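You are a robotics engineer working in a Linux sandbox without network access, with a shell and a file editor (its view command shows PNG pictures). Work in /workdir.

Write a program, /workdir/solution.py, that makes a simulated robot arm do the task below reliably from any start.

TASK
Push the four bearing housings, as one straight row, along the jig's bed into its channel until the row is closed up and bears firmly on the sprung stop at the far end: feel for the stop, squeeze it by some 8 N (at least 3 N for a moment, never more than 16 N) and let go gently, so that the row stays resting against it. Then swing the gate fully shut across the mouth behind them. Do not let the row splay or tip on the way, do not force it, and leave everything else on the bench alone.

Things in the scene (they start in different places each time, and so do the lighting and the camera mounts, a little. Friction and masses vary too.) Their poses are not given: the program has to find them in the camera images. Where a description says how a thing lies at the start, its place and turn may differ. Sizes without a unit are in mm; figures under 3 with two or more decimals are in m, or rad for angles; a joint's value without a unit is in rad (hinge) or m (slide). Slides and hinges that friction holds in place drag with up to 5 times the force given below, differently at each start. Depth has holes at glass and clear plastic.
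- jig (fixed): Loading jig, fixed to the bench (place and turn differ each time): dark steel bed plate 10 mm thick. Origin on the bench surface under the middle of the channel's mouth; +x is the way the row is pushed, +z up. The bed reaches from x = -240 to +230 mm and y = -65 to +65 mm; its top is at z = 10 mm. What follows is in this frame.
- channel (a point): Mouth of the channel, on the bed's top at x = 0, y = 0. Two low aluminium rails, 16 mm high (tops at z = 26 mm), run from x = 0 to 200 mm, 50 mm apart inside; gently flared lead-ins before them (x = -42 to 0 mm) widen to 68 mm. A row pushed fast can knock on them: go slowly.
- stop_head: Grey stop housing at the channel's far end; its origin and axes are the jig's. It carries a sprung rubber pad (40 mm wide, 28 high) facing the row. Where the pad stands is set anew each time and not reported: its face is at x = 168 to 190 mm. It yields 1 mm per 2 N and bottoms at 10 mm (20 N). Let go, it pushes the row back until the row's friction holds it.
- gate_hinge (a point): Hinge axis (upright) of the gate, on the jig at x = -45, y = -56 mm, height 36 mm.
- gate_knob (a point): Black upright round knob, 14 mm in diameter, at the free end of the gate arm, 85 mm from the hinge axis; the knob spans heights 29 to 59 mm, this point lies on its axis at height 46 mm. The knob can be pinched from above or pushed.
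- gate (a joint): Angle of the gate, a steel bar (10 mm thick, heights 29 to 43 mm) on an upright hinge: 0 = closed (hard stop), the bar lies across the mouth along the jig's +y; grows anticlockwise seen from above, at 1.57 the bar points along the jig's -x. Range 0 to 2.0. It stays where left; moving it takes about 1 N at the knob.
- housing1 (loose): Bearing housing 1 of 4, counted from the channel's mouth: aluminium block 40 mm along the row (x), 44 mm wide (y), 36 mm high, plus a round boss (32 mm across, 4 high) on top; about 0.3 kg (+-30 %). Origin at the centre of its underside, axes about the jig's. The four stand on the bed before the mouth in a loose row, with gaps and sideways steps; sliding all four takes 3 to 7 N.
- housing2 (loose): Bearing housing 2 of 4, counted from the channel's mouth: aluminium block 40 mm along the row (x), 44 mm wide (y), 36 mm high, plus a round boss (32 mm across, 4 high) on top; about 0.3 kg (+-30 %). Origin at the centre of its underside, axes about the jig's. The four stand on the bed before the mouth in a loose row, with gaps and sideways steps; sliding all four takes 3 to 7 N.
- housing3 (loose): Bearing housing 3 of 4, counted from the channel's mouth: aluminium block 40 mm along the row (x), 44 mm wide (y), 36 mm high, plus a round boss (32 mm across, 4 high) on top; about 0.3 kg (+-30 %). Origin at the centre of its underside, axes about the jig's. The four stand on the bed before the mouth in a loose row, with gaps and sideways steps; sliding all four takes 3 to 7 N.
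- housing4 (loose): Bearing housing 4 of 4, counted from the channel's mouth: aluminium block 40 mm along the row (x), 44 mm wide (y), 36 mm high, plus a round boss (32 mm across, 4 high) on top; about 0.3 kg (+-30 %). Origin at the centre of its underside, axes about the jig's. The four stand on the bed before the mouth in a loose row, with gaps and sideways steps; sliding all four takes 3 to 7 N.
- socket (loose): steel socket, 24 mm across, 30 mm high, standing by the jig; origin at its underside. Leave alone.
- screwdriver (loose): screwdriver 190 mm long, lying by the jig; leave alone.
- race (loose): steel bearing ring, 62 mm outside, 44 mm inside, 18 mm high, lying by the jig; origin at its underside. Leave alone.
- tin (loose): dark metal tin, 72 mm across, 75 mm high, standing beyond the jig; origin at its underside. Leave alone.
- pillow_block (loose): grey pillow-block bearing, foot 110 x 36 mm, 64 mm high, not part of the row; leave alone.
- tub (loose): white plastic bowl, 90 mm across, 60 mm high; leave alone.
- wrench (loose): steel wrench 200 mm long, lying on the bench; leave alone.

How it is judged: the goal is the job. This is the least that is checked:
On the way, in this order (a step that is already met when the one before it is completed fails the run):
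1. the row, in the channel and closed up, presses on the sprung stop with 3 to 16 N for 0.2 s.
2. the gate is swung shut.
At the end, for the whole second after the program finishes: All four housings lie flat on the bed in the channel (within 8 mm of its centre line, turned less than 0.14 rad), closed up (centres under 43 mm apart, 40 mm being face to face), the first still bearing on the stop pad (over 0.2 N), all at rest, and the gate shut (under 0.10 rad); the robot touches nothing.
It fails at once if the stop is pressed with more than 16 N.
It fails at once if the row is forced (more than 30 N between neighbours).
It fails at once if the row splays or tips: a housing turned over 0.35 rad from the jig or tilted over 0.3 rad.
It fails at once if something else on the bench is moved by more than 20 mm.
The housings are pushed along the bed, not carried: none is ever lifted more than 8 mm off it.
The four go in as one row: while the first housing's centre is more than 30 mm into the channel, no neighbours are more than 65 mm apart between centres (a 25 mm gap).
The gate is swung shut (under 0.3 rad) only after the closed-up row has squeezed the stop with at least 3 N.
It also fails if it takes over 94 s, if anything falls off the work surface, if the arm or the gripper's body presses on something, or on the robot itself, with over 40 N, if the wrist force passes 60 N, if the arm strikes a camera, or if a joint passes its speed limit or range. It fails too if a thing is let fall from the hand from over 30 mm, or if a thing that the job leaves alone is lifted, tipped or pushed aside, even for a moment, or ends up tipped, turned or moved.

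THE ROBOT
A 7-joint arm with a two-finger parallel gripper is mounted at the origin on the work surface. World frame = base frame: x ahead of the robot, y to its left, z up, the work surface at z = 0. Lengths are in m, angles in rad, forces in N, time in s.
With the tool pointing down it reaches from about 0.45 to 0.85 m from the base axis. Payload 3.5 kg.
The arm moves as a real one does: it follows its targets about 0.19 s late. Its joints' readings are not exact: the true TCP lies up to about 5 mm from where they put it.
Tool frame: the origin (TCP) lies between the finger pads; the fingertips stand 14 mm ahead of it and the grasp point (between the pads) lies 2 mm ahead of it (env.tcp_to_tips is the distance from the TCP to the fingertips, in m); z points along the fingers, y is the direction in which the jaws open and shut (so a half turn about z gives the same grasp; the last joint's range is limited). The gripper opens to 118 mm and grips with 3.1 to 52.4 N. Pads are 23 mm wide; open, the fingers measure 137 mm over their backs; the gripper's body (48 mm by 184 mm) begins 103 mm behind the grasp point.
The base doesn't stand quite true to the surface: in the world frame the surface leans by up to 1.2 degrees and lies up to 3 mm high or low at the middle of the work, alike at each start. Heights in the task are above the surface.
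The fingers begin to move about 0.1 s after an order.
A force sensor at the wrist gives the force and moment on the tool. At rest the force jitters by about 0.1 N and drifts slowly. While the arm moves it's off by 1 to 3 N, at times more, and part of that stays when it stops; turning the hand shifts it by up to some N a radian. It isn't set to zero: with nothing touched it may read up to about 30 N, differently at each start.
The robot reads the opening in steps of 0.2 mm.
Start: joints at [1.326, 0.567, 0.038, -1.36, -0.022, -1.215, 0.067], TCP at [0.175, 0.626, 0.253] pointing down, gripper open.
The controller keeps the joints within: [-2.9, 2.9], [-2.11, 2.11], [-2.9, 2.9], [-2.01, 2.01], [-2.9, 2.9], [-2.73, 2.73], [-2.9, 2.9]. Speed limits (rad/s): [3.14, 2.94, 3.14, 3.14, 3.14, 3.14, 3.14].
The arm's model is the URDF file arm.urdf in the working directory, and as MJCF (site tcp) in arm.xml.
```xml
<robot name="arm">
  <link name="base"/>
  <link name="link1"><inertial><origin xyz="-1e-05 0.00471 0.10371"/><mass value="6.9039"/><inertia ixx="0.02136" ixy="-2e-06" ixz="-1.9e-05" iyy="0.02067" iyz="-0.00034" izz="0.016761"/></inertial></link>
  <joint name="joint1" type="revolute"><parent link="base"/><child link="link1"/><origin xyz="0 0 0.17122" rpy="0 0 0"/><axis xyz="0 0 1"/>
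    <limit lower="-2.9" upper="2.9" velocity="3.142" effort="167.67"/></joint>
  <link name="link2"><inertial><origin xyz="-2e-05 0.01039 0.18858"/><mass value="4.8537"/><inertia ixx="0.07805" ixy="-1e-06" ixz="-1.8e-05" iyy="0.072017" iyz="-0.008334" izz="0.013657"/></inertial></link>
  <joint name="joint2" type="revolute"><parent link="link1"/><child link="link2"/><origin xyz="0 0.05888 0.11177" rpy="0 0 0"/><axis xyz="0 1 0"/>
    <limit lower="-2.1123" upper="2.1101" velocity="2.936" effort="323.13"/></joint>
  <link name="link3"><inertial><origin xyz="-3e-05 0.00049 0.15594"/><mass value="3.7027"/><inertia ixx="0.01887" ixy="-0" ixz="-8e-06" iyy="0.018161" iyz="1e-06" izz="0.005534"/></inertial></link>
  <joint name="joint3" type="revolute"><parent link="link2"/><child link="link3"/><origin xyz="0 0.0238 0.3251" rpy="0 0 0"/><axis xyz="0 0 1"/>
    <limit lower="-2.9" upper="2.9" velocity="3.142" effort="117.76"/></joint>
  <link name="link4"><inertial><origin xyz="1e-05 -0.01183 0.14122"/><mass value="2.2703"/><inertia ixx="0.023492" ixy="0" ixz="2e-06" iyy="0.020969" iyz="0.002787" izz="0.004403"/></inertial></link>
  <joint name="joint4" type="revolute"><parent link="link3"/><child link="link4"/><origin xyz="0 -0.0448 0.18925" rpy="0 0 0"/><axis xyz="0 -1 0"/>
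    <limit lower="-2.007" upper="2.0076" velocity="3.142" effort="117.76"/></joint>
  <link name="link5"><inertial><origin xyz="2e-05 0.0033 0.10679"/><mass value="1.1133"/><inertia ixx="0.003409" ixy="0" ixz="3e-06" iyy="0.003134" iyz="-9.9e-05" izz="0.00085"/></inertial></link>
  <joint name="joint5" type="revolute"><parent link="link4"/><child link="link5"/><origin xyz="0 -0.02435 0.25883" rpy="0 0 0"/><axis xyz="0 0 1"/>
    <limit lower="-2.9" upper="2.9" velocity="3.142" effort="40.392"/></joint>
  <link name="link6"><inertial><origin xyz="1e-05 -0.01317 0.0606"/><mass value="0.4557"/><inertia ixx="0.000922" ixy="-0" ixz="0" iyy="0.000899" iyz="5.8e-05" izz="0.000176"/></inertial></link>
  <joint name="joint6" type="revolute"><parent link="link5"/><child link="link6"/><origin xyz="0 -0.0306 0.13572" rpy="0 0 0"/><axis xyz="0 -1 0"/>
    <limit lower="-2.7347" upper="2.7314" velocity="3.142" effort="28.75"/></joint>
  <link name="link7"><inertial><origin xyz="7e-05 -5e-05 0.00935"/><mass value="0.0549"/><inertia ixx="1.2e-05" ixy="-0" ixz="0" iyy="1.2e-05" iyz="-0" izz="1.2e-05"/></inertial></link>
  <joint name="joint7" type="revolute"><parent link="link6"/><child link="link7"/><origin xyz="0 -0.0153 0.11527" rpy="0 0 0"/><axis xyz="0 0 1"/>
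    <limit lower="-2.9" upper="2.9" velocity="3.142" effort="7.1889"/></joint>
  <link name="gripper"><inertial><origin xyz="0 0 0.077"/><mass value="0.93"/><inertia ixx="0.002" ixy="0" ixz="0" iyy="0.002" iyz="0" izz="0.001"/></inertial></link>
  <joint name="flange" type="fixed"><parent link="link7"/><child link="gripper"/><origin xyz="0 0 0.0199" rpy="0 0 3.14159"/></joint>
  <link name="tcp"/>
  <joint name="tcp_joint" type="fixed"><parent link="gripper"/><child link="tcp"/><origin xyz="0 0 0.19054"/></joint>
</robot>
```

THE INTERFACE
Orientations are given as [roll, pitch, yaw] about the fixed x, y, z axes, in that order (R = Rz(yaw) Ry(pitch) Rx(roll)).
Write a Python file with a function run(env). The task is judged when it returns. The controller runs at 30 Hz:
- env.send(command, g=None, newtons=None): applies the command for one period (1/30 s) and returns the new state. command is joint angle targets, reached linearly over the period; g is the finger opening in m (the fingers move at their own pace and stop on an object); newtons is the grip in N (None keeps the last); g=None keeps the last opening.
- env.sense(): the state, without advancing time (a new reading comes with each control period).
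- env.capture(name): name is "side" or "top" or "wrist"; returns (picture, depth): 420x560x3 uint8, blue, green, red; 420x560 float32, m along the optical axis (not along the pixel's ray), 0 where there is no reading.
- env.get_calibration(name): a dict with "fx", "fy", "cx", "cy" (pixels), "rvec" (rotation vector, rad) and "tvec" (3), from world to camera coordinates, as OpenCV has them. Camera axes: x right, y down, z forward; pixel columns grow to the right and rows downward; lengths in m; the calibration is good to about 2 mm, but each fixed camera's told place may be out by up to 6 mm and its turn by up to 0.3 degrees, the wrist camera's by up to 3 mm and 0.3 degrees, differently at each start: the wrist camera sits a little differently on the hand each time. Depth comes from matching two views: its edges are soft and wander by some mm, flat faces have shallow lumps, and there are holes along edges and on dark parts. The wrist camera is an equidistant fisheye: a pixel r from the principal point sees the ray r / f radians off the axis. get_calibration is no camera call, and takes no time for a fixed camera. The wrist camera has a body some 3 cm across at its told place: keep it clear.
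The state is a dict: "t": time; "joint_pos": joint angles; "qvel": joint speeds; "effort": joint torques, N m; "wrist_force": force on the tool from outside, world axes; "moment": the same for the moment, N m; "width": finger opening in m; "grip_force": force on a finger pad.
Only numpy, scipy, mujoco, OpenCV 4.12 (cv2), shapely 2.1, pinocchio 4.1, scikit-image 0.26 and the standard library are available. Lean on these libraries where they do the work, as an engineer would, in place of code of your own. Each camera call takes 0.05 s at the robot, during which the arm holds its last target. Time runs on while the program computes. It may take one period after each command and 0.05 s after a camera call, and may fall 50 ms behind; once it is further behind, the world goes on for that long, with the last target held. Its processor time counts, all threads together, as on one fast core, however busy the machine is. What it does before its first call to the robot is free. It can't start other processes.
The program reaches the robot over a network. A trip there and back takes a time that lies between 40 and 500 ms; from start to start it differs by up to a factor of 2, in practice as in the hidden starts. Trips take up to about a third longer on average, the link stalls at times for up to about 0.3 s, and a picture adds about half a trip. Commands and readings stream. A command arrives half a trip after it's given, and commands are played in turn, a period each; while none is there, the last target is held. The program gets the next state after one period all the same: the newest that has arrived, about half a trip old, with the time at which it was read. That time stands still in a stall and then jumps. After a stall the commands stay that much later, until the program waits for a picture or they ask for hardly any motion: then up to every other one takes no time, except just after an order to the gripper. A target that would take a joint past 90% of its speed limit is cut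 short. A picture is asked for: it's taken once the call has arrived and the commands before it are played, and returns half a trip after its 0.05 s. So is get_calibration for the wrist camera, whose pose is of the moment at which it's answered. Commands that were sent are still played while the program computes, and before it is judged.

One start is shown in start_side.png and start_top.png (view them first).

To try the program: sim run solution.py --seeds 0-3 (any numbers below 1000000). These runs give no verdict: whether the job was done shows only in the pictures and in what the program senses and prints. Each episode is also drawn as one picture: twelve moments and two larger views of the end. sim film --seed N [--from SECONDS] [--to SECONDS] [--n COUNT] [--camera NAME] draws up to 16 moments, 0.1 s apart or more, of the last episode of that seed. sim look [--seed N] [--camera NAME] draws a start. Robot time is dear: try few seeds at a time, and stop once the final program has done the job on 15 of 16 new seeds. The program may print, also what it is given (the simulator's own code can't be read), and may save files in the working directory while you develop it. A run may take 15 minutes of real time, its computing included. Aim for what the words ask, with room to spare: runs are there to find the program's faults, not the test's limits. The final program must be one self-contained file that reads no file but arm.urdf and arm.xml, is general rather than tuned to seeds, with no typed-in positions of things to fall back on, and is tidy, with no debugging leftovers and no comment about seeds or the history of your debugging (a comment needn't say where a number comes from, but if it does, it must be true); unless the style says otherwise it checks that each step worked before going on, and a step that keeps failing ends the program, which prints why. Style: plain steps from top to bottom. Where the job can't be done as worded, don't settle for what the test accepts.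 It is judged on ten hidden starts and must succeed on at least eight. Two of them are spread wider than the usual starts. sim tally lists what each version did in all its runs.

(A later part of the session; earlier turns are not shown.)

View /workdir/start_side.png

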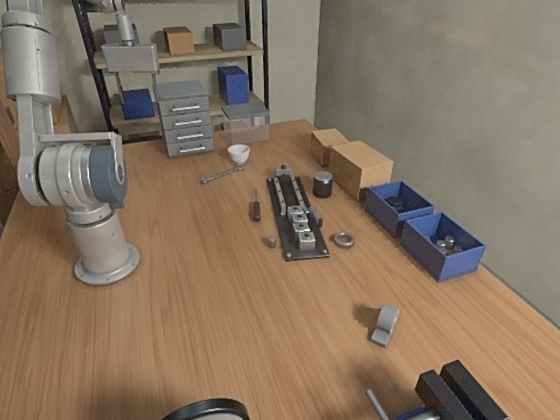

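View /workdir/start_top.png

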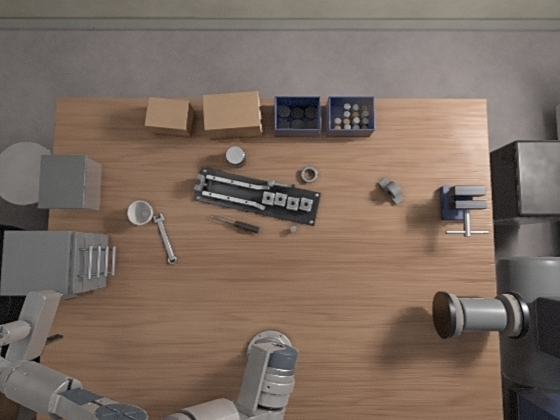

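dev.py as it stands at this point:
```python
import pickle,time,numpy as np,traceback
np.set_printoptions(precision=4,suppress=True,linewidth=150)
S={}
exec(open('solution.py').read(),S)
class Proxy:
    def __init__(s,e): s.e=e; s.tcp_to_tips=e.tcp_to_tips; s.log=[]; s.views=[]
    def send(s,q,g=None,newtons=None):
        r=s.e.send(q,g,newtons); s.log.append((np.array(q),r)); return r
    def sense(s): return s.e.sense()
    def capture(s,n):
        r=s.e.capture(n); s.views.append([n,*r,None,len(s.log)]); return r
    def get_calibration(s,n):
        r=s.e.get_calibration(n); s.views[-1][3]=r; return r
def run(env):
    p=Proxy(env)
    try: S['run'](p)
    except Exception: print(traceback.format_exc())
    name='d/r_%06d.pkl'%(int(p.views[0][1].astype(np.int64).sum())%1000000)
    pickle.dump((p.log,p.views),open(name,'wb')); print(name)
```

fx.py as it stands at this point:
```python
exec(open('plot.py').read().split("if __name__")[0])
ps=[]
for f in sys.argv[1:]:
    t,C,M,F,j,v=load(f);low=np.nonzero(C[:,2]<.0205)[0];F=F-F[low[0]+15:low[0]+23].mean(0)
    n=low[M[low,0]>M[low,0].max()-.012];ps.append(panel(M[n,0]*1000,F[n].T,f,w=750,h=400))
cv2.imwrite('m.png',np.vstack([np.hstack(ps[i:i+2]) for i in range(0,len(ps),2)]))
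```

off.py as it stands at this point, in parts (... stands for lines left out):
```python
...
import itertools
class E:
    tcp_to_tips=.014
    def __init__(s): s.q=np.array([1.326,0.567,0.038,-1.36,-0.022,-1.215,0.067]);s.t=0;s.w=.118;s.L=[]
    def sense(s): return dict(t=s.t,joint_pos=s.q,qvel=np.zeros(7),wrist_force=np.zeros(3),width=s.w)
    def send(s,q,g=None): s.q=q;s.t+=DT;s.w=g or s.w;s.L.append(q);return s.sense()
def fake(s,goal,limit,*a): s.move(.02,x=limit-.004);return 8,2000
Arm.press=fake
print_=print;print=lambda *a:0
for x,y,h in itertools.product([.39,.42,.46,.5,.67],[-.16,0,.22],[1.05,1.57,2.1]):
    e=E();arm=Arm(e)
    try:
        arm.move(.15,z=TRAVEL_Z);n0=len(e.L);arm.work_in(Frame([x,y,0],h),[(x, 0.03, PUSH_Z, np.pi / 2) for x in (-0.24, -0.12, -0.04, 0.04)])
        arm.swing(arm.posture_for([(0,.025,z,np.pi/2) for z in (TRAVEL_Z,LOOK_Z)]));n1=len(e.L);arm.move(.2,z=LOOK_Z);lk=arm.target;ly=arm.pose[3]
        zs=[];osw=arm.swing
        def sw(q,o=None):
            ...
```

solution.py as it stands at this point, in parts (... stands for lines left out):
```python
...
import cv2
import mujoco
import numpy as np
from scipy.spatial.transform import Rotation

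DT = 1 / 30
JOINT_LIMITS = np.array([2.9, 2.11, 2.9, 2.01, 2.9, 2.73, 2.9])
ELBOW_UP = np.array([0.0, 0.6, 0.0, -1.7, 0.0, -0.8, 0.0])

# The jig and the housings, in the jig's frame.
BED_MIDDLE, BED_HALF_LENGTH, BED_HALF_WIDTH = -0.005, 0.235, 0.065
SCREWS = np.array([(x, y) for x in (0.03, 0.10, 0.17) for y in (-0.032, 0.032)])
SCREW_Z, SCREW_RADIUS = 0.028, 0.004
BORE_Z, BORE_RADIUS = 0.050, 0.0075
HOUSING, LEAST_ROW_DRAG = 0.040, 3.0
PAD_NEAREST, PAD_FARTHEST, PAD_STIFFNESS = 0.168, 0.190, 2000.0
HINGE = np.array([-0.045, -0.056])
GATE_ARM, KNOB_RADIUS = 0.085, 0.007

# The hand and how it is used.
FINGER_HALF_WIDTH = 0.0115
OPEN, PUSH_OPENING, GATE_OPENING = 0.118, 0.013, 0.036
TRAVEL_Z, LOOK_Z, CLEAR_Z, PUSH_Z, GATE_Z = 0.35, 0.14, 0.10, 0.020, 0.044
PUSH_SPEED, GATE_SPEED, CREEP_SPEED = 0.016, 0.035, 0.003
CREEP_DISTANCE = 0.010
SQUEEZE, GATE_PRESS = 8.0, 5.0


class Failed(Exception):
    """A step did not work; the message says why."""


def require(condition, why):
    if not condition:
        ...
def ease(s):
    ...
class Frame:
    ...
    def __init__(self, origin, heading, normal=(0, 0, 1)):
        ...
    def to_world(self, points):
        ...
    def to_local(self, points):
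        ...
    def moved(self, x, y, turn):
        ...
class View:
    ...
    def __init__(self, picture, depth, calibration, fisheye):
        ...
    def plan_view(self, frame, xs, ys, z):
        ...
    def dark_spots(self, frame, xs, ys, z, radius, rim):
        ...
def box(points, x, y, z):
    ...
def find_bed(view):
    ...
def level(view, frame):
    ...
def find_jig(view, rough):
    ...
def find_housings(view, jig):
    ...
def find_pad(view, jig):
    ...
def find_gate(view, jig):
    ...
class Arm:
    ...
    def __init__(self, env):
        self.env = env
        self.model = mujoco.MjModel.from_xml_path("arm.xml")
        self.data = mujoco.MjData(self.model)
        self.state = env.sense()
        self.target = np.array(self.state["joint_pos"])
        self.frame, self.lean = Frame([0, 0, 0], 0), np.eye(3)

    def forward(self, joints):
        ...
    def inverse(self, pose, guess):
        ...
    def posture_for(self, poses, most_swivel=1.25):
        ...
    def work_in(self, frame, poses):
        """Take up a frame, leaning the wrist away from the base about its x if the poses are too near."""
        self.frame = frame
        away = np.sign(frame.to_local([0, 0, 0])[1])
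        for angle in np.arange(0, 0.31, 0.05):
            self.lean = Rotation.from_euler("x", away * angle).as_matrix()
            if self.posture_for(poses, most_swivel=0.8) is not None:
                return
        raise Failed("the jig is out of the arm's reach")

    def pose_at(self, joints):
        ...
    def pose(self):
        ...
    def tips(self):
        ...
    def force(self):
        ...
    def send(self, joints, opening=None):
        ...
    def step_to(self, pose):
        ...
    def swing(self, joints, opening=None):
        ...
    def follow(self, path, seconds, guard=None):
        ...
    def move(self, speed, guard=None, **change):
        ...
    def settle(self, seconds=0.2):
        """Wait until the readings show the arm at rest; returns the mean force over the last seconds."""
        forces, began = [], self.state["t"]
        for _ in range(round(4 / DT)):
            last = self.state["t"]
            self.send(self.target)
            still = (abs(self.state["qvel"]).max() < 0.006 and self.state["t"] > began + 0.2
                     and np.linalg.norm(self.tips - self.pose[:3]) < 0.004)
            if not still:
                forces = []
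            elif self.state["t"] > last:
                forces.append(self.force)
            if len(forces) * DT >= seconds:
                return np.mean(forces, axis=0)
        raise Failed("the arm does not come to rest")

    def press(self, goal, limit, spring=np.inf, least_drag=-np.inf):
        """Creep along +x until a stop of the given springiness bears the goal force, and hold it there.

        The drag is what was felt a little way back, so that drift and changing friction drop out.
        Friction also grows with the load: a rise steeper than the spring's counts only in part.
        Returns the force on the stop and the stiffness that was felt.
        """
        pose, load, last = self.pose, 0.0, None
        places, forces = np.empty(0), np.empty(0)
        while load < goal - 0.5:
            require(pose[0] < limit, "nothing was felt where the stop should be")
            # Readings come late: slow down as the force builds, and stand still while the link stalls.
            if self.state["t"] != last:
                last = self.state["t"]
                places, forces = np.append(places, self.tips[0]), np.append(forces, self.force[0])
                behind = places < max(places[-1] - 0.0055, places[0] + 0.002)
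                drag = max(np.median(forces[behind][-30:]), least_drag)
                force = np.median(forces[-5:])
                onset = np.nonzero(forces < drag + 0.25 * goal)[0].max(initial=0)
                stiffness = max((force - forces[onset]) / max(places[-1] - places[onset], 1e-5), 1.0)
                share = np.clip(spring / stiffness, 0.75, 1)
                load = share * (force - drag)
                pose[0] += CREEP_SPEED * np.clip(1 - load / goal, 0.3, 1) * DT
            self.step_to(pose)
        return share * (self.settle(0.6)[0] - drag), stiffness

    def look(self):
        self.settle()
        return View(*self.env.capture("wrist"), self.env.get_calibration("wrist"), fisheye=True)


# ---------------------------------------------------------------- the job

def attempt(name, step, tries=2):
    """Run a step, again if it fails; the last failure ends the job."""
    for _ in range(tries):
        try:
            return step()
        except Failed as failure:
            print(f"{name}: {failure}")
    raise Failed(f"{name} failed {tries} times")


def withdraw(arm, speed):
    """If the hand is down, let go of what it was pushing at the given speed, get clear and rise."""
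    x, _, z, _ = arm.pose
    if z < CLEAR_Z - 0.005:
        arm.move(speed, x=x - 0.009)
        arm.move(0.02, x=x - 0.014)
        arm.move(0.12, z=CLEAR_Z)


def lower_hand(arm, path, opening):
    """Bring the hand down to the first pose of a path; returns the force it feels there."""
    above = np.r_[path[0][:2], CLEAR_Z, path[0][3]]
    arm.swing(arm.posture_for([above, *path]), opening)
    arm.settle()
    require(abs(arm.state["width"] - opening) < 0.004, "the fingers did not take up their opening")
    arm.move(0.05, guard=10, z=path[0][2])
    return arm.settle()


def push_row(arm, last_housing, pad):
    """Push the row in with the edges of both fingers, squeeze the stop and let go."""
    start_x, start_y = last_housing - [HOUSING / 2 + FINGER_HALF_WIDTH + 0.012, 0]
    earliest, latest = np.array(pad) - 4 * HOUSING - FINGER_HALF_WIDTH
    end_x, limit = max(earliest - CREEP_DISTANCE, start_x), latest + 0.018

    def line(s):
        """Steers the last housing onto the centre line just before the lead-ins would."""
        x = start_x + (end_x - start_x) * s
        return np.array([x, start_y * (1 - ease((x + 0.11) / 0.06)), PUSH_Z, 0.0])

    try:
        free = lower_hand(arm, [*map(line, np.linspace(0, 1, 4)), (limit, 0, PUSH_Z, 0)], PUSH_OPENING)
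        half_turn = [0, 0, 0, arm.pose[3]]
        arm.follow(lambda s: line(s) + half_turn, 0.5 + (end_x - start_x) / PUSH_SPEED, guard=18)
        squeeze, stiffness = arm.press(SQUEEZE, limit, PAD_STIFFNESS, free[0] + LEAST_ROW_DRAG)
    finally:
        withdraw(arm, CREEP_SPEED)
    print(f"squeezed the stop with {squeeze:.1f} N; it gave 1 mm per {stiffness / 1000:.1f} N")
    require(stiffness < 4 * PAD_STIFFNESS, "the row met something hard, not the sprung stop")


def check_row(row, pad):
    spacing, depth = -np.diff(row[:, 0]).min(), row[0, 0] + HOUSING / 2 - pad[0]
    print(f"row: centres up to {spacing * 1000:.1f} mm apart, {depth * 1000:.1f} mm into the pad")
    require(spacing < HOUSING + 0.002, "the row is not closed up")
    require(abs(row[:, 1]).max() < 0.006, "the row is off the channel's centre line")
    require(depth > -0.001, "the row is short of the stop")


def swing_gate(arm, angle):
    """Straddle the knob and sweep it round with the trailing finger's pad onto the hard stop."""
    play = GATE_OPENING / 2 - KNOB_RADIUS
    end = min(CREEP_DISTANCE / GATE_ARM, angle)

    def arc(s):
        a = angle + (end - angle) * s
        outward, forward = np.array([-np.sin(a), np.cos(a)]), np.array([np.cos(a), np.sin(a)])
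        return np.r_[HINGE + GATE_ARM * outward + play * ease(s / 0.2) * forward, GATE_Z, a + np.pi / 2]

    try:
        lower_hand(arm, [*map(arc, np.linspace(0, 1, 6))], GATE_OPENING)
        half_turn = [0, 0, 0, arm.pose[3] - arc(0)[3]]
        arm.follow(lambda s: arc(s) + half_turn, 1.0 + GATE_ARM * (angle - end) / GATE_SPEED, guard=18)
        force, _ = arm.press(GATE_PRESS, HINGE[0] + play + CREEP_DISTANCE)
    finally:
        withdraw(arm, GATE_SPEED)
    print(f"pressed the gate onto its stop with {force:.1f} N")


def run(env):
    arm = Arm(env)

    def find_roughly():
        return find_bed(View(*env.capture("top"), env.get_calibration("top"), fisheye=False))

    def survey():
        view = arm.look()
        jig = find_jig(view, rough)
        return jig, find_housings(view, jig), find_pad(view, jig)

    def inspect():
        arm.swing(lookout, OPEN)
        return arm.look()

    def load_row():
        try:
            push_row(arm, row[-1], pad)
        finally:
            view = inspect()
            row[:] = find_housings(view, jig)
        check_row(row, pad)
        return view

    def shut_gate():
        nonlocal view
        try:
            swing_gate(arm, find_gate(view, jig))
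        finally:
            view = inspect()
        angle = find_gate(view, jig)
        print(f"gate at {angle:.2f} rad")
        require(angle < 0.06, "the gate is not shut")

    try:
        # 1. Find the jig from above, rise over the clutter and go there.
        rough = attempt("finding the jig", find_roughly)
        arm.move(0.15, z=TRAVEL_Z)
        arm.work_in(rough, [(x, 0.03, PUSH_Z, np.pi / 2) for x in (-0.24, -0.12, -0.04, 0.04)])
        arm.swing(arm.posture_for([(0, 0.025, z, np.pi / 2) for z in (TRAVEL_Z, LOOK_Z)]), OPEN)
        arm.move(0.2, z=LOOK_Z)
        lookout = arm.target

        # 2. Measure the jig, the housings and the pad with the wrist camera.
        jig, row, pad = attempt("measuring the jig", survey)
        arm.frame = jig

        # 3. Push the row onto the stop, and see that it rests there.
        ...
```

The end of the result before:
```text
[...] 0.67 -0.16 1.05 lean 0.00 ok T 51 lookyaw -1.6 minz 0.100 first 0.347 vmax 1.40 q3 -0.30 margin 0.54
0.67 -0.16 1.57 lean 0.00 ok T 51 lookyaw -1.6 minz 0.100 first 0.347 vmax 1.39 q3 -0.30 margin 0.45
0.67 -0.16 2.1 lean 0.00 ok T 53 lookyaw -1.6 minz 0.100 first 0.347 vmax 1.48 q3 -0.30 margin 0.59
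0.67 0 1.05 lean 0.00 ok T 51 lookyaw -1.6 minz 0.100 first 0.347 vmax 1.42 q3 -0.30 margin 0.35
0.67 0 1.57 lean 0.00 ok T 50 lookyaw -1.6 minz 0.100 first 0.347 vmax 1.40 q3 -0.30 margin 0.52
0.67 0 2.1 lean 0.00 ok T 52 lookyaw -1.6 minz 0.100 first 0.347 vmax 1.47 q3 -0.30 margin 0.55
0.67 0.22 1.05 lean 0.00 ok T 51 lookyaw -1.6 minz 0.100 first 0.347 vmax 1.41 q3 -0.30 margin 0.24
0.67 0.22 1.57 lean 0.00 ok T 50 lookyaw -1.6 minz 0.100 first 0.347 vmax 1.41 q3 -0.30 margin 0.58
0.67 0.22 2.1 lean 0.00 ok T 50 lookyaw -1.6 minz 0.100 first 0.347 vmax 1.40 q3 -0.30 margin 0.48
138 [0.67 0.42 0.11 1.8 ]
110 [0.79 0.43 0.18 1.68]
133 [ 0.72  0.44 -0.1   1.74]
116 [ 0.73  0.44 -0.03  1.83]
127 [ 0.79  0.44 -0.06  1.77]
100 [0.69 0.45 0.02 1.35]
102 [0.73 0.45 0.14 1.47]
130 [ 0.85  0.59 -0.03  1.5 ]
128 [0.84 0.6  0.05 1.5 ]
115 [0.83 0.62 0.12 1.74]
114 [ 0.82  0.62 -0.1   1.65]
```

```bash
cd /workdir; python3 - <<'E'
s=open('solution.py').read()
s=s.replace('''np.arange(0, 0.31, 0.05):''','''np.arange(0, 0.26, 0.05):''')
s=s.replace('''                return
        raise Failed("the jig is out of the arm's reach")
''','''                return
        require(self.posture_for(poses) is not None, "the jig is out of the arm's reach")
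''')
new="[(-0.24, 0, PUSH_Z, 0), (-0.12, 0, PUSH_Z, 0), (-0.04, 0.03, GATE_Z, 0), (0.04, 0, PUSH_Z, 0)]"
old="[(x, 0.03, PUSH_Z, np.pi / 2) for x in (-0.24, -0.12, -0.04, 0.04)]"
s=s.replace("arm.work_in(rough, "+old+")","arm.work_in(rough, WORK_POSES)")
s=s.replace("SQUEEZE, GATE_PRESS = 8.0, 5.0\n","SQUEEZE, GATE_PRESS = 8.0, 5.0\n# What the arm must reach: start and middle of the push, the shut gate's knob, end of the push.\nWORK_POSES = "+new+"\n")
open('solution.py','w').write(s)
o=open('off.py').read().replace(old,'WORK_POSES').replace("[.39,.42,.46,.5,.67]","[.39,.42,.46,.5]").replace("[1.05,1.57,2.1]","[1.15,1.57,2.0]")
open('off.py','w').write(o)
E
python3 off.py
for s in 138 116 100 115; do sim run dev.py --seeds $s; done | tee o.txt;  python3 diag.py $(grep -o 'd/r_.*pkl' o.txt)
```

View /workdir/m.png

```text
0.39 -0.16 1.15 lean 0.20 ok T 50 lookyaw -1.6 minz 0.086 first 0.350 vmax 1.46 q3 -0.60 margin 0.06
0.39 -0.16 1.57 lean 0.15 ok T 50 lookyaw -1.6 minz 0.090 first 0.350 vmax 1.45 q3 -0.75 margin 0.07
0.39 -0.16 2.0 lean 0.25 ok T 50 lookyaw -1.6 minz 0.083 first 0.350 vmax 1.47 q3 -0.60 margin 0.06
0.39 0 1.15 lean 0.25 ok T 48 lookyaw -1.6 minz 0.083 first 0.350 vmax 1.42 q3 -1.20 margin 0.06
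0.39 0 1.57 lean 0.25 ok T 50 lookyaw -1.6 minz 0.083 first 0.350 vmax 1.45 q3 -0.90 margin 0.06
0.39 0 2.0 lean 0.25 ok T 49 lookyaw -1.6 minz 0.083 first 0.350 vmax 1.46 q3 -0.75 margin 0.06
0.39 0.22 1.15 FAIL the jig is out of the arm's reach 1
0.39 0.22 1.57 lean 0.20 ok T 48 lookyaw -1.6 minz 0.086 first 0.350 vmax 1.44 q3 -0.75 margin 0.06
0.39 0.22 2.0 lean 0.10 ok T 48 lookyaw -1.6 minz 0.093 first 0.350 vmax 1.45 q3 -0.75 margin 0.06
0.42 -0.16 1.15 lean 0.10 ok T 49 lookyaw -1.6 minz 0.093 first 0.350 vmax 1.45 q3 -0.75 margin 0.06
0.42 -0.16 1.57 lean 0.05 ok T 50 lookyaw -1.6 minz 0.097 first 0.350 vmax 1.46 q3 -0.60 margin 0.05
0.42 -0.16 2.0 lean 0.10 ok T 51 lookyaw -1.6 minz 0.093 first 0.350 vmax 1.47 q3 -0.60 margin 0.06
0.42 0 1.15 lean 0.25 ok T 49 lookyaw -1.6 minz 0.083 first 0.350 vmax 1.45 q3 -0.75 margin 0.08
0.42 0 1.57 lean 0.20 ok T 50 lookyaw -1.6 minz 0.086 first 0.350 vmax 1.46 q3 -0.60 margin 0.06
0.42 0 2.0 lean 0.15 ok T 50 lookyaw -1.6 minz 0.090 first 0.350 vmax 1.45 q3 -0.75 margin 0.07
0.42 0.22 1.15 FAIL the jig is out of the arm's reach 1
0.42 0.22 1.57 lean 0.10 ok T 48 lookyaw -1.6 minz 0.093 first 0.350 vmax 1.43 q3 -0.75 margin 0.06
0.42 0.22 2.0 lean 0.00 ok T 49 lookyaw -1.6 minz 0.100 first 0.350 vmax 1.45 q3 -0.75 margin 0.07
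0.46 -0.16 1.15 lean 0.00 ok T 50 lookyaw -1.6 minz 0.100 first 0.350 vmax 1.44 q3 -0.60 margin 0.07
0.46 -0.16 1.57 lean 0.00 ok T 50 lookyaw -1.6 minz 0.100 first 0.350 vmax 1.46 q3 -0.45 margin 0.07
0.46 -0.16 2.0 lean 0.00 ok T 51 lookyaw -1.6 minz 0.100 first 0.350 vmax 1.46 q3 -0.45 margin 0.08
0.46 0 1.15 lean 0.10 ok T 49 lookyaw -1.6 minz 0.093 first 0.350 vmax 1.45 q3 -0.75 margin 0.06
0.46 0 1.57 lean 0.05 ok T 49 lookyaw -1.6 minz 0.097 first 0.350 vmax 1.44 q3 -0.75 margin 0.08
0.46 0 2.0 lean 0.00 ok T 50 lookyaw -1.6 minz 0.100 first 0.350 vmax 1.47 q3 -0.60 margin 0.05
0.46 0.22 1.15 lean 0.25 ok T 48 lookyaw -1.6 minz 0.081 first 0.347 vmax 1.42 q3 -0.90 margin 0.06
0.46 0.22 1.57 lean 0.00 ok T 48 lookyaw -1.6 minz 0.100 first 0.350 vmax 1.44 q3 -0.60 margin 0.07
0.46 0.22 2.0 lean 0.00 ok T 48 lookyaw -1.6 minz 0.100 first 0.350 vmax 1.42 q3 -0.30 margin 0.06
0.5 -0.16 1.15 lean 0.00 ok T 50 lookyaw -1.6 minz 0.100 first 0.350 vmax 1.41 q3 -0.30 margin 0.09
0.5 -0.16 1.57 lean 0.00 ok T 52 lookyaw -1.6 minz 0.100 first 0.350 vmax 1.47 q3 -0.30 margin 0.13
0.5 -0.16 2.0 lean 0.00 ok T 53 lookyaw -1.6 minz 0.100 first 0.350 vmax 1.47 q3 -0.30 margin 0.12
0.5 0 1.15 lean 0.00 ok T 50 lookyaw -1.6 minz 0.100 first 0.350 vmax 1.45 q3 -0.75 margin 0.07
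0.5 0 1.57 lean 0.00 ok T 50 lookyaw -1.6 minz 0.100 first 0.350 vmax 1.42 q3 -0.45 margin 0.07
0.5 0 2.0 lean 0.00 ok T 52 lookyaw -1.6 minz 0.100 first 0.350 vmax 1.47 q3 -0.30 margin 0.07
0.5 0.22 1.15 lean 0.15 ok T 49 lookyaw -1.6 minz 0.090 first 0.348 vmax 1.42 q3 -0.75 margin 0.07
0.5 0.22 1.57 lean 0.00 ok T 50 lookyaw -1.6 minz 0.100 first 0.350 vmax 1.42 q3 -0.30 margin 0.10
0.5 0.22 2.0 lean 0.00 ok T 50 lookyaw -1.6 minz 0.100 first 0.350 vmax 1.41 q3 -0.30 margin 0.16
seed 138: ran (65.64 s, 0.3 s of it while the program computed)
  peaks (forces smoothed over 0.04 s; joint_speed as a share of its limit): {'wrist_N': 25.06, 'joint_speed': 0.46}
  printed:
    squeezed the stop with 7.9 N; it gave 1 mm per 1.6 N
    row: centres up to 40.5 mm apart, 2.6 mm into the pad
    pressed the gate onto its stop with 8.7 N
    gate at -0.01 rad
    row: centres up to 40.5 mm apart, 2.6 mm into the pad
    done
    d/r_206039.pkl
seed 138 drawn, picture: /workdir/pics/film_11_138.png
1 run
seed 116: ran (67.22 s, 0.32 s of it while the program computed)
  peaks (forces smoothed over 0.04 s; joint_speed as a share of its limit): {'wrist_N': 20.52, 'joint_speed': 0.46}
  printed:
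    squeezed the stop with 7.9 N; it gave 1 mm per 2.5 N
    row: centres up to 40.0 mm apart, 2.3 mm into the pad
    pressed the gate onto its stop with 6.7 N
    gate at -0.02 rad
    row: centres up to 40.0 mm apart, 2.3 mm into the pad
    done
    d/r_479960.pkl
seed 116 drawn, picture: /workdir/pics/film_12_116.png
1 run
seed 100: ran (66.6 s, 0.3 s of it while the program computed)
  peaks (forces smoothed over 0.04 s; joint_speed as a share of its limit): {'wrist_N': 20.82, 'joint_speed': 0.45}
  printed:
    squeezed the stop with 8.0 N; it gave 1 mm per 2.7 N
    row: centres up to 40.0 mm apart, 1.6 mm into the pad
    pressed the gate onto its stop with 6.7 N
    gate at -0.02 rad
    row: centres up to 40.0 mm apart, 1.6 mm into the pad
    done
    d/r_485272.pkl
seed 100 drawn, picture: /workdir/pics/film_13_100.png
1 run
seed 115: ran (63.52 s, 0.29 s of it while the program computed)
  peaks (forces smoothed over 0.04 s; joint_speed as a share of its limit): {'wrist_N': 23.94, 'joint_speed': 0.42}
  printed:
    squeezed the stop with 7.9 N; it gave 1 mm per 1.9 N
    row: centres up to 40.0 mm apart, 1.3 mm into the pad
    pressed the gate onto its stop with 6.8 N
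    gate at -0.02 rad
    row: centres up to 40.5 mm apart, 1.8 mm into the pad
    done
    d/r_682034.pkl
seed 115 drawn, picture: /workdir/pics/film_14_115.png
1 run
d/r_206039.pkl jig 0.410 0.094 1.80 T 64.0 lag 0.49 pad 189.4 n=205 margin 0.06 q3 -0.75
   push Fx max 8.8 |Fy| 2.2 Fz -4.7..1.4  peak 15.2 drag 7.1; tip at max vs pad 3.7
   x [ -46.5  -95.5 -144.  -191.5] y [ 1.5 -1.  -2.5 -0.5] yaw(crad) [-5.3 -5.2  2.6 -7.4]
   x [172.  132.   91.5  51. ] y [ 3.   1.  -2.  -0.5] yaw(crad) [ 0.9  3.  -0.8 -2.1]
d/r_479960.pkl jig 0.434 -0.035 1.81 T 65.5 lag 0.40 pad 187.7 n=184 margin 0.06 q3 -0.75
   push Fx max 6.7 |Fy| 1.7 Fz -3.6..0.8  peak 16.0 drag 5.8; tip at max vs pad 6.2
   x [ -47.   -95.  -145.  -192.5] y [ 1.  -2.  -2.   2.5] yaw(crad) [ 0.3  5.7  2.4 -2.8]
   x [170. 130.  90.  50.] y [ 1.5 -2.  -2.5  0. ] yaw(crad) [1.1 6.7 1.6 3.7]
d/r_485272.pkl jig 0.446 0.002 1.32 T 64.9 lag 0.44 pad 171.9 n=233 margin 0.06 q3 -0.75
   push Fx max 7.4 |Fy| 2.0 Fz -4.3..2.8  peak 17.2 drag 6.5; tip at max vs pad 7.3
   x [ -44.5  -95.5 -141.5 -189.5] y [1.  5.  0.5 5. ] yaw(crad) [ 5.1  0.9 -1.3 -2. ]
   x [153.5 113.5  73.5  34. ] y [-2.5  2.  -2.5  0. ] yaw(crad) [2.3 0.2 2.2 1.3]
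d/r_682034.pkl jig 0.592 0.110 1.74 T 61.9 lag 0.43 pad 170.7 n=202 margin 0.31 q3 -0.30
   push Fx max 4.4 |Fy| 1.1 Fz -2.3..1.9  peak 11.0 drag 2.8; tip at max vs pad 7.1
   x [ -49.   -95.5 -143.5 -190.5] y [-4.  -4.   1.5 -3.5] yaw(crad) [-1.5  0.8  5.8  7. ]
   x [152.5 112.   72.   32. ] y [-0.5 -1.   2.5 -1.5] yaw(crad) [ 0.1  2.9  0.5 -1.4]
```

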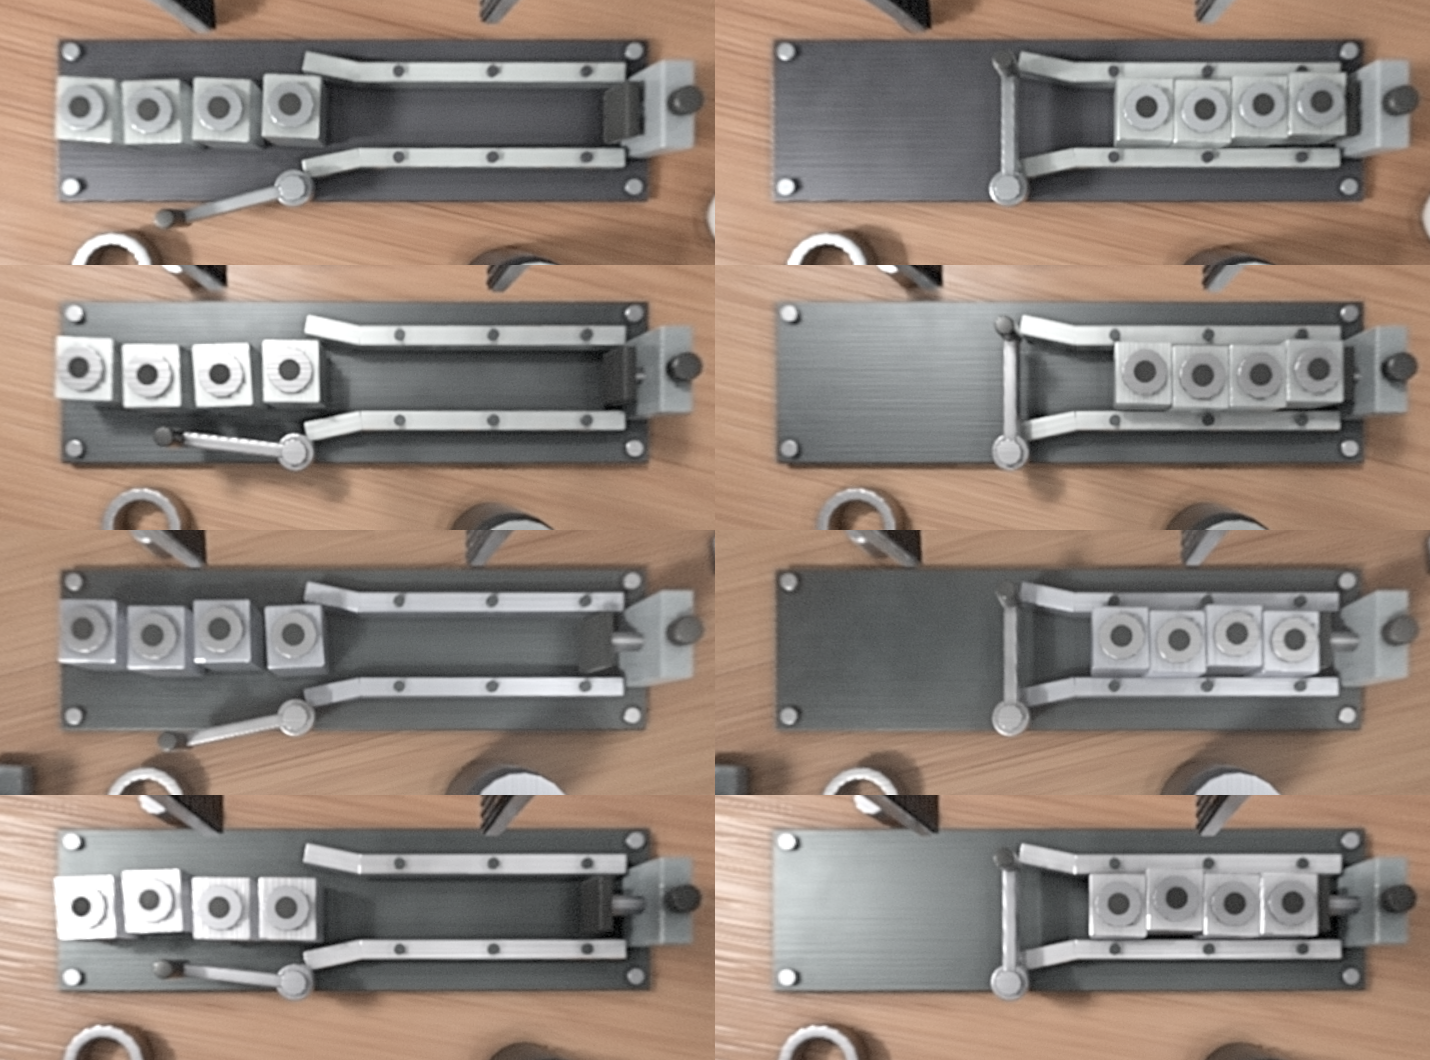

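```bash
cd /workdir; python3 fx.py $(grep -o 'd/r_.*pkl' o.txt); cp m.png m0.png; python3 plot.py d/r_206039.pkl; sim film --seed 138 --from 10 --to 60 --n 12 --camera wrist
```

View /workdir/m0.png

View /workdir/m.png

```text
picture: /workdir/pics/part_0_138.png
```

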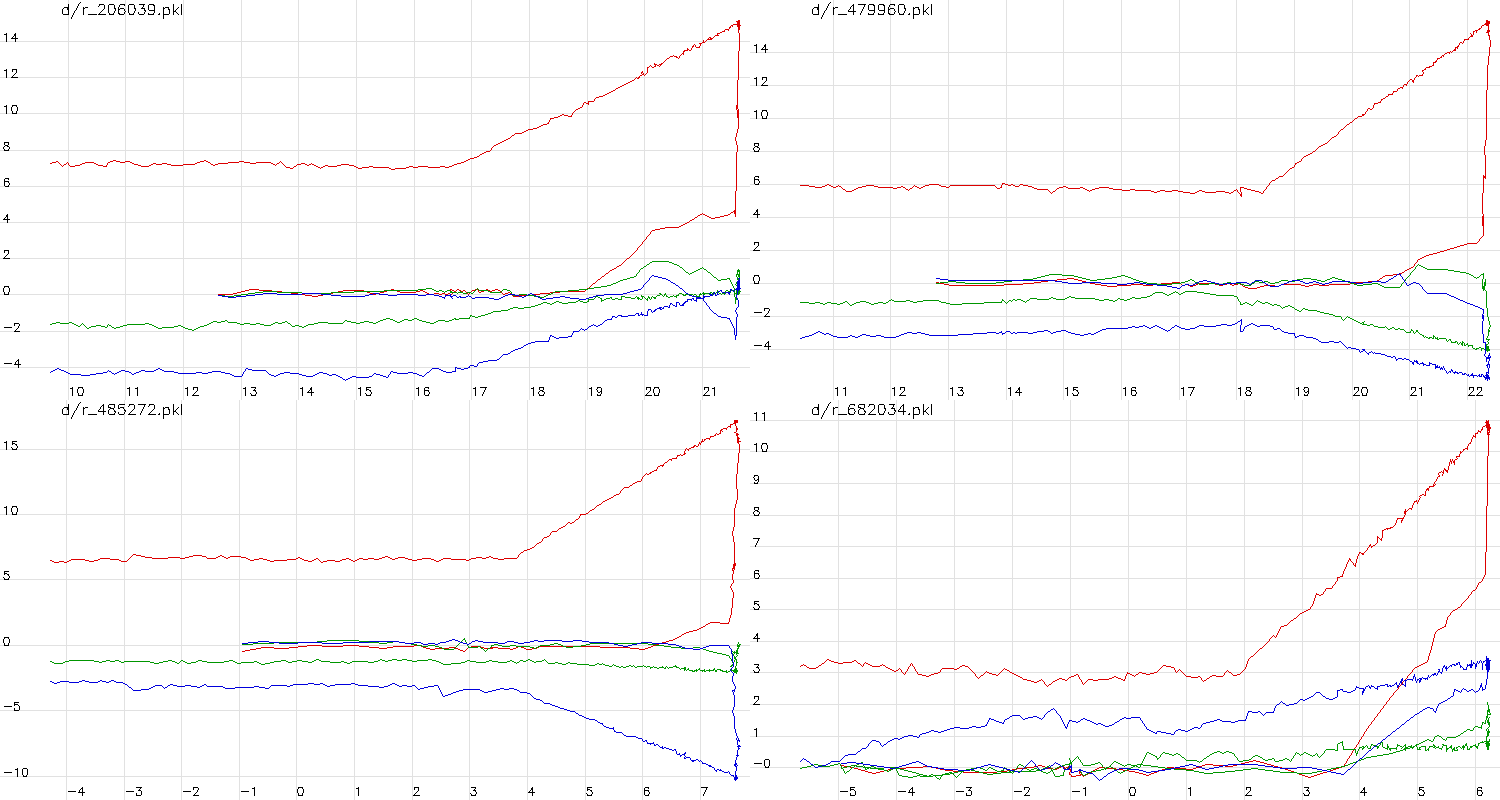

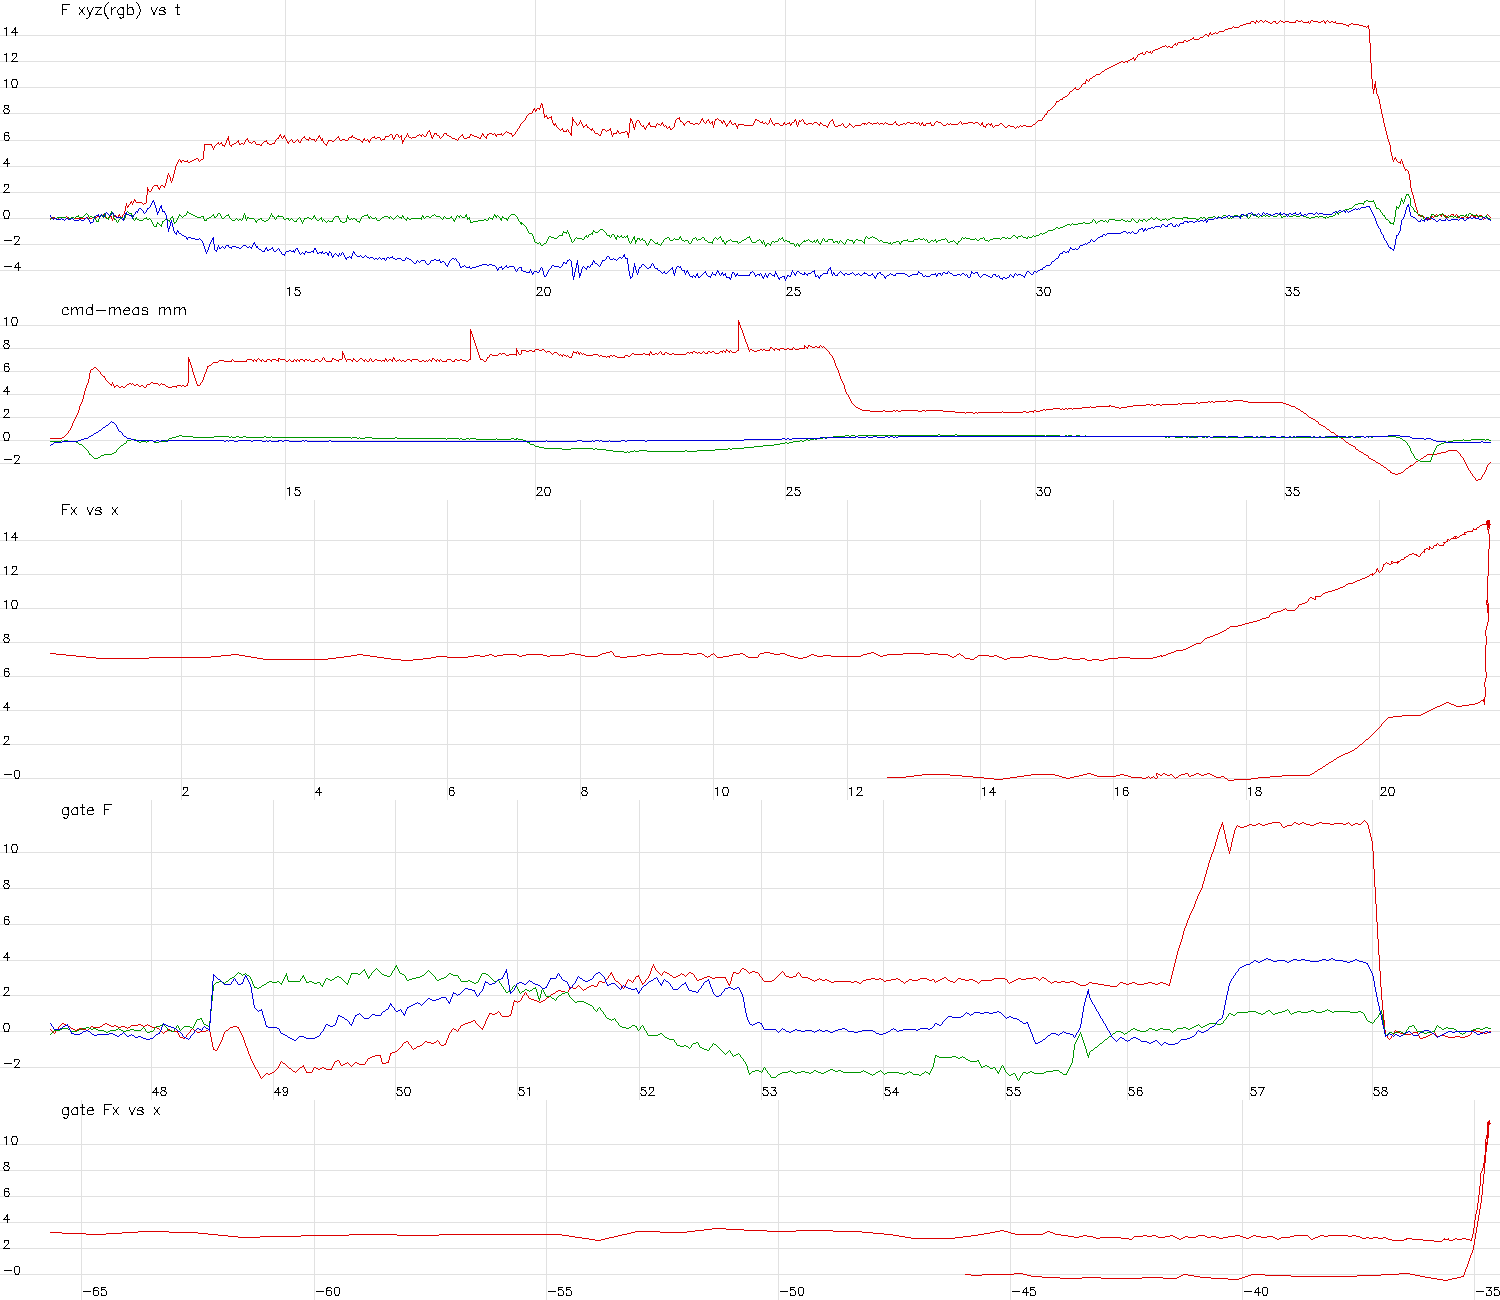

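```bash
cd /workdir; python3 - <<'E'
s=open('solution.py').read()
s=s.replace("def press(self, goal, limit, spring=np.inf, least_drag=-np.inf):","def press(self, goal, limit, spring=None, least_drag=-np.inf):")
s=s.replace("Creep along +x until a stop of the given springiness bears the goal force, and hold it there.","Creep along +x, no farther than limit, until a stop bears the goal force, and hold it there.")
s=s.replace("Friction also grows with the load: a rise steeper than the spring's counts only in part.","Friction also changes under load, so on a stop of known stiffness (spring) the rise is\n        scaled, within bounds, to what the travel accounts for.")
s=s.replace("share = np.clip(spring / stiffness, 0.75, 1)","scale = np.clip(spring / stiffness, 0.75, 1.4) if spring else 1.0").replace("load = share *","load = scale *").replace("return share *","return scale *")
s=s.replace("self.pose[:3]) < 0.004)","self.pose[:3]) < 0.010)")
a=s.index("    def look(self):")
s=s[:a]+'''    def look(self):
        """Go to the lookout posture and take a new wrist picture, kept as self.view."""
        if not np.array_equal(self.target, self.lookout):
            self.swing(self.lookout, OPEN)
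        self.settle()
        self.view = View(*self.env.capture("wrist"), self.env.get_calibration("wrist"), fisheye=True)


# ---------------------------------------------------------------- the job

def lower_hand(arm, path, opening):
    """Bring the hand down to the first pose of a path; returns the force it feels there."""
    above = np.r_[path[0][:2], CLEAR_Z, path[0][3]]
    arm.swing(arm.posture_for([above, *path]), opening)
    arm.settle()
    require(abs(arm.state["width"] - opening) < 0.004, "the fingers did not take up their opening")
    arm.move(0.05, guard=10, z=path[0][2])
    return arm.settle()


def withdraw(arm, speed):
    """If the hand is down, let go of what it was pushing at the given speed and rise; then look."""
    x, _, z, _ = arm.pose
    if z < CLEAR_Z - 0.005:
        # The arm's joint friction takes up about half of this way before the fingers move.
        arm.move(speed, x=x - 0.012)
        arm.move(0.02, x=x - 0.016)
        arm.move(0.12, z=CLEAR_Z)
    arm.look()


def locate_jig(env):
    return find_bed(View(*env.capture("top"), env.get_calibration("top"), fisheye=False))


def approach_jig(arm, rough):
    """Rise over the clutter and come down to where the wrist camera sees the whole bed."""
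    arm.move(0.15, z=TRAVEL_Z)
    arm.work_in(rough, WORK_POSES)
    arm.swing(arm.posture_for([(0, 0.025, z, np.pi / 2) for z in (TRAVEL_Z, LOOK_Z)]), OPEN)
    arm.move(0.2, z=LOOK_Z)
    arm.lookout = arm.target


def measure_jig(arm):
    """Put the arm's frame exactly on the jig and make sure the row shows; returns where the pad is."""
    arm.look()
    arm.frame = find_jig(arm.view, arm.frame)
    find_housings(arm.view, arm.frame)
    return find_pad(arm.view, arm.frame)


def load_row(arm, pad):
    """Push the row in with the edges of both fingers, squeeze the stop and let go."""
    def line(s):
        """Steers the last housing onto the centre line just before the lead-ins would."""
        x = start_x + (end_x - start_x) * s
        return np.array([x, start_y * (1 - ease((x + 0.11) / 0.06)), PUSH_Z, 0.0])

    try:
        last_x, start_y = find_housings(arm.view, arm.frame)[-1]
        start_x = last_x - HOUSING / 2 - FINGER_HALF_WIDTH - 0.012
        earliest, latest = np.array(pad) - 4 * HOUSING - FINGER_HALF_WIDTH
        end_x, limit = max(earliest - CREEP_DISTANCE, start_x), latest + 0.018

        free = lower_hand(arm, [*map(line, np.linspace(0, 1, 4)), (limit, 0, PUSH_Z, 0)], PUSH_OPENING)
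        half_turn = [0, 0, 0, arm.pose[3]]
        arm.follow(lambda s: line(s) + half_turn, 0.5 + (end_x - start_x) / PUSH_SPEED, guard=18)
        squeeze, stiffness = arm.press(SQUEEZE, limit, PAD_STIFFNESS, free[0] + LEAST_ROW_DRAG)
    finally:
        withdraw(arm, CREEP_SPEED)
    print(f"squeezed the stop with {squeeze:.1f} N; felt {stiffness / 1000:.1f} N per mm")
    require(stiffness < 4 * PAD_STIFFNESS, "the row met something hard, not the sprung stop")
    check_row(arm, pad)


def check_row(arm, pad):
    row = find_housings(arm.view, arm.frame)
    spacing, depth = -np.diff(row[:, 0]).min(), row[0, 0] + HOUSING / 2 - pad[0]
    print(f"row: centres up to {spacing * 1000:.1f} mm apart, {depth * 1000:.1f} mm into the pad")
    require(spacing < HOUSING + 0.002, "the row is not closed up")
    require(abs(row[:, 1]).max() < 0.007, "the row is off the channel's centre line")
    require(depth > -0.001, "the row is short of the stop")


def shut_gate(arm):
    """Straddle the knob and sweep it round with the trailing finger's pad onto the hard stop."""
    play = GATE_OPENING / 2 - KNOB_RADIUS

    def arc(s):
        a = start + (end - start) * s
        outward, forward = np.array([-np.sin(a), np.cos(a)]), np.array([np.cos(a), np.sin(a)])
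        return np.r_[HINGE + GATE_ARM * outward + play * ease(s / 0.2) * forward, GATE_Z, a + np.pi / 2]

    try:
        start, end = find_gate(arm.view, arm.frame), CREEP_DISTANCE / GATE_ARM
        lower_hand(arm, [*map(arc, np.linspace(0, 1, 6))], GATE_OPENING)
        half_turn = [0, 0, 0, arm.pose[3] - arc(0)[3]]
        arm.follow(lambda s: arc(s) + half_turn, 1.0 + GATE_ARM * abs(start - end) / GATE_SPEED, guard=18)
        force, _ = arm.press(GATE_PRESS, HINGE[0] + play + CREEP_DISTANCE)
    finally:
        withdraw(arm, GATE_SPEED)
    angle = find_gate(arm.view, arm.frame)
    print(f"pressed the gate home with {force:.1f} N; it stands at {angle:.2f} rad")
    require(angle < 0.06, "the gate is not shut")


def attempt(step, *arguments):
    """Run a step, and once more if it fails; a second failure ends the job."""
    try:
        return step(*arguments)
    except Failed as failure:
        print(f"{step.__name__}: {failure}; trying again")
        return step(*arguments)


def run(env):
    arm = Arm(env)
    try:
        rough = attempt(locate_jig, env)
        approach_jig(arm, rough)
        pad = attempt(measure_jig, arm)
        attempt(load_row, arm, pad)
        attempt(shut_gate, arm)
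        check_row(arm, pad)
        print("done")
    except Failed as failure:
        print(f"stopped: {failure}")
'''
s=s.replace('''        self.frame, self.lean = Frame([0, 0, 0], 0), np.eye(3)
''','''        self.frame, self.lean = Frame([0, 0, 0], 0), np.eye(3)
        self.lookout = self.view = None
''')
s=s.replace("SCREWS = np","# Screws and bores are dark discs whose places and sizes were measured in wrist pictures.\nSCREWS = np")
open('solution.py','w').write(s)
E
cat > scores.py <<'E'
import sys,glob,pickle,inspect
exec(open('solution.py').read())
def require(c,w):
    l=inspect.currentframe().f_back.f_locals
    if 'score' in l: out.append('%.2f'%l['score'])
    elif 'angle' in l: out.append('n%d'%len(l['angle']))
    if not c: raise Failed(w)
for f in sys.argv[1:]:
    log,vs=pickle.load(open(f,'rb'));out=[]
    r=find_bed(View(*vs[0][1:4],False));V=[View(*v[1:4],True) for v in vs[1:]];j=find_jig(V[0],r);out.append('|')
    for v in (V[0],V[-1]): find_housings(v,j);out.append('|')
    g=[round(find_gate(v,j),2) for v in V[-2:]]
    print(f,*out,g,(r.to_local(j.origin)*1000).round(),round(j.heading-r.heading,3))
E
python3 scores.py d/r_*.pkl
```

View /workdir/pics/part_0_138.png

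```text
d/r_033578.pkl 0.82 0.91 | 0.98 0.98 0.98 0.97 | 0.99 0.99 0.99 0.98 | n562 n696 [np.float64(1.79), np.float64(-0.02)] [-10.   3.  -3.] -0.017
d/r_134237.pkl 0.85 0.86 | 0.98 0.98 0.97 0.97 | 0.99 0.99 0.98 0.97 | n569 n717 [np.float64(1.73), np.float64(-0.02)] [-11.  -2.  -0.] -0.015
d/r_206039.pkl 0.67 0.91 | 0.97 0.97 0.96 0.96 | 0.99 0.99 0.99 0.98 | n672 n703 [np.float64(1.83), np.float64(-0.01)] [-1.  5. -3.] -0.026
d/r_416103.pkl 0.82 0.91 | 0.99 0.98 0.98 0.94 | 0.99 0.98 0.98 0.96 | n627 n646 [np.float64(1.68), np.float64(1.68)] [3. 4. 0.] -0.005
d/r_479960.pkl 0.73 0.91 | 0.99 0.98 0.98 0.98 | 0.98 0.98 0.98 0.97 | n648 n782 [np.float64(1.45), np.float64(-0.02)] [-9. -6. -1.] 0.009
d/r_485272.pkl 0.69 0.86 | 0.98 0.98 0.98 0.97 | 0.99 0.98 0.98 0.98 | n713 n738 [np.float64(1.78), np.float64(-0.02)] [3. 8. 1.] 0.0
d/r_682034.pkl 0.84 0.95 | 0.99 0.99 0.98 0.95 | 0.99 0.99 0.98 0.98 | n592 n627 [np.float64(1.45), np.float64(-0.02)] [-8. -4. -6.] 0.0
d/r_711281.pkl 0.84 0.92 | 0.99 0.98 0.98 0.98 | 0.99 0.99 0.98 0.97 | n581 n601 [np.float64(1.81), np.float64(1.81)] [-4. 13. -4.] 0.0
d/r_845713.pkl 0.80 0.93 | 0.98 0.98 0.98 0.97 | 0.99 0.99 0.99 0.98 | n607 n712 [np.float64(1.64), np.float64(-0.0)] [-9.  2. -6.] -0.003
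```

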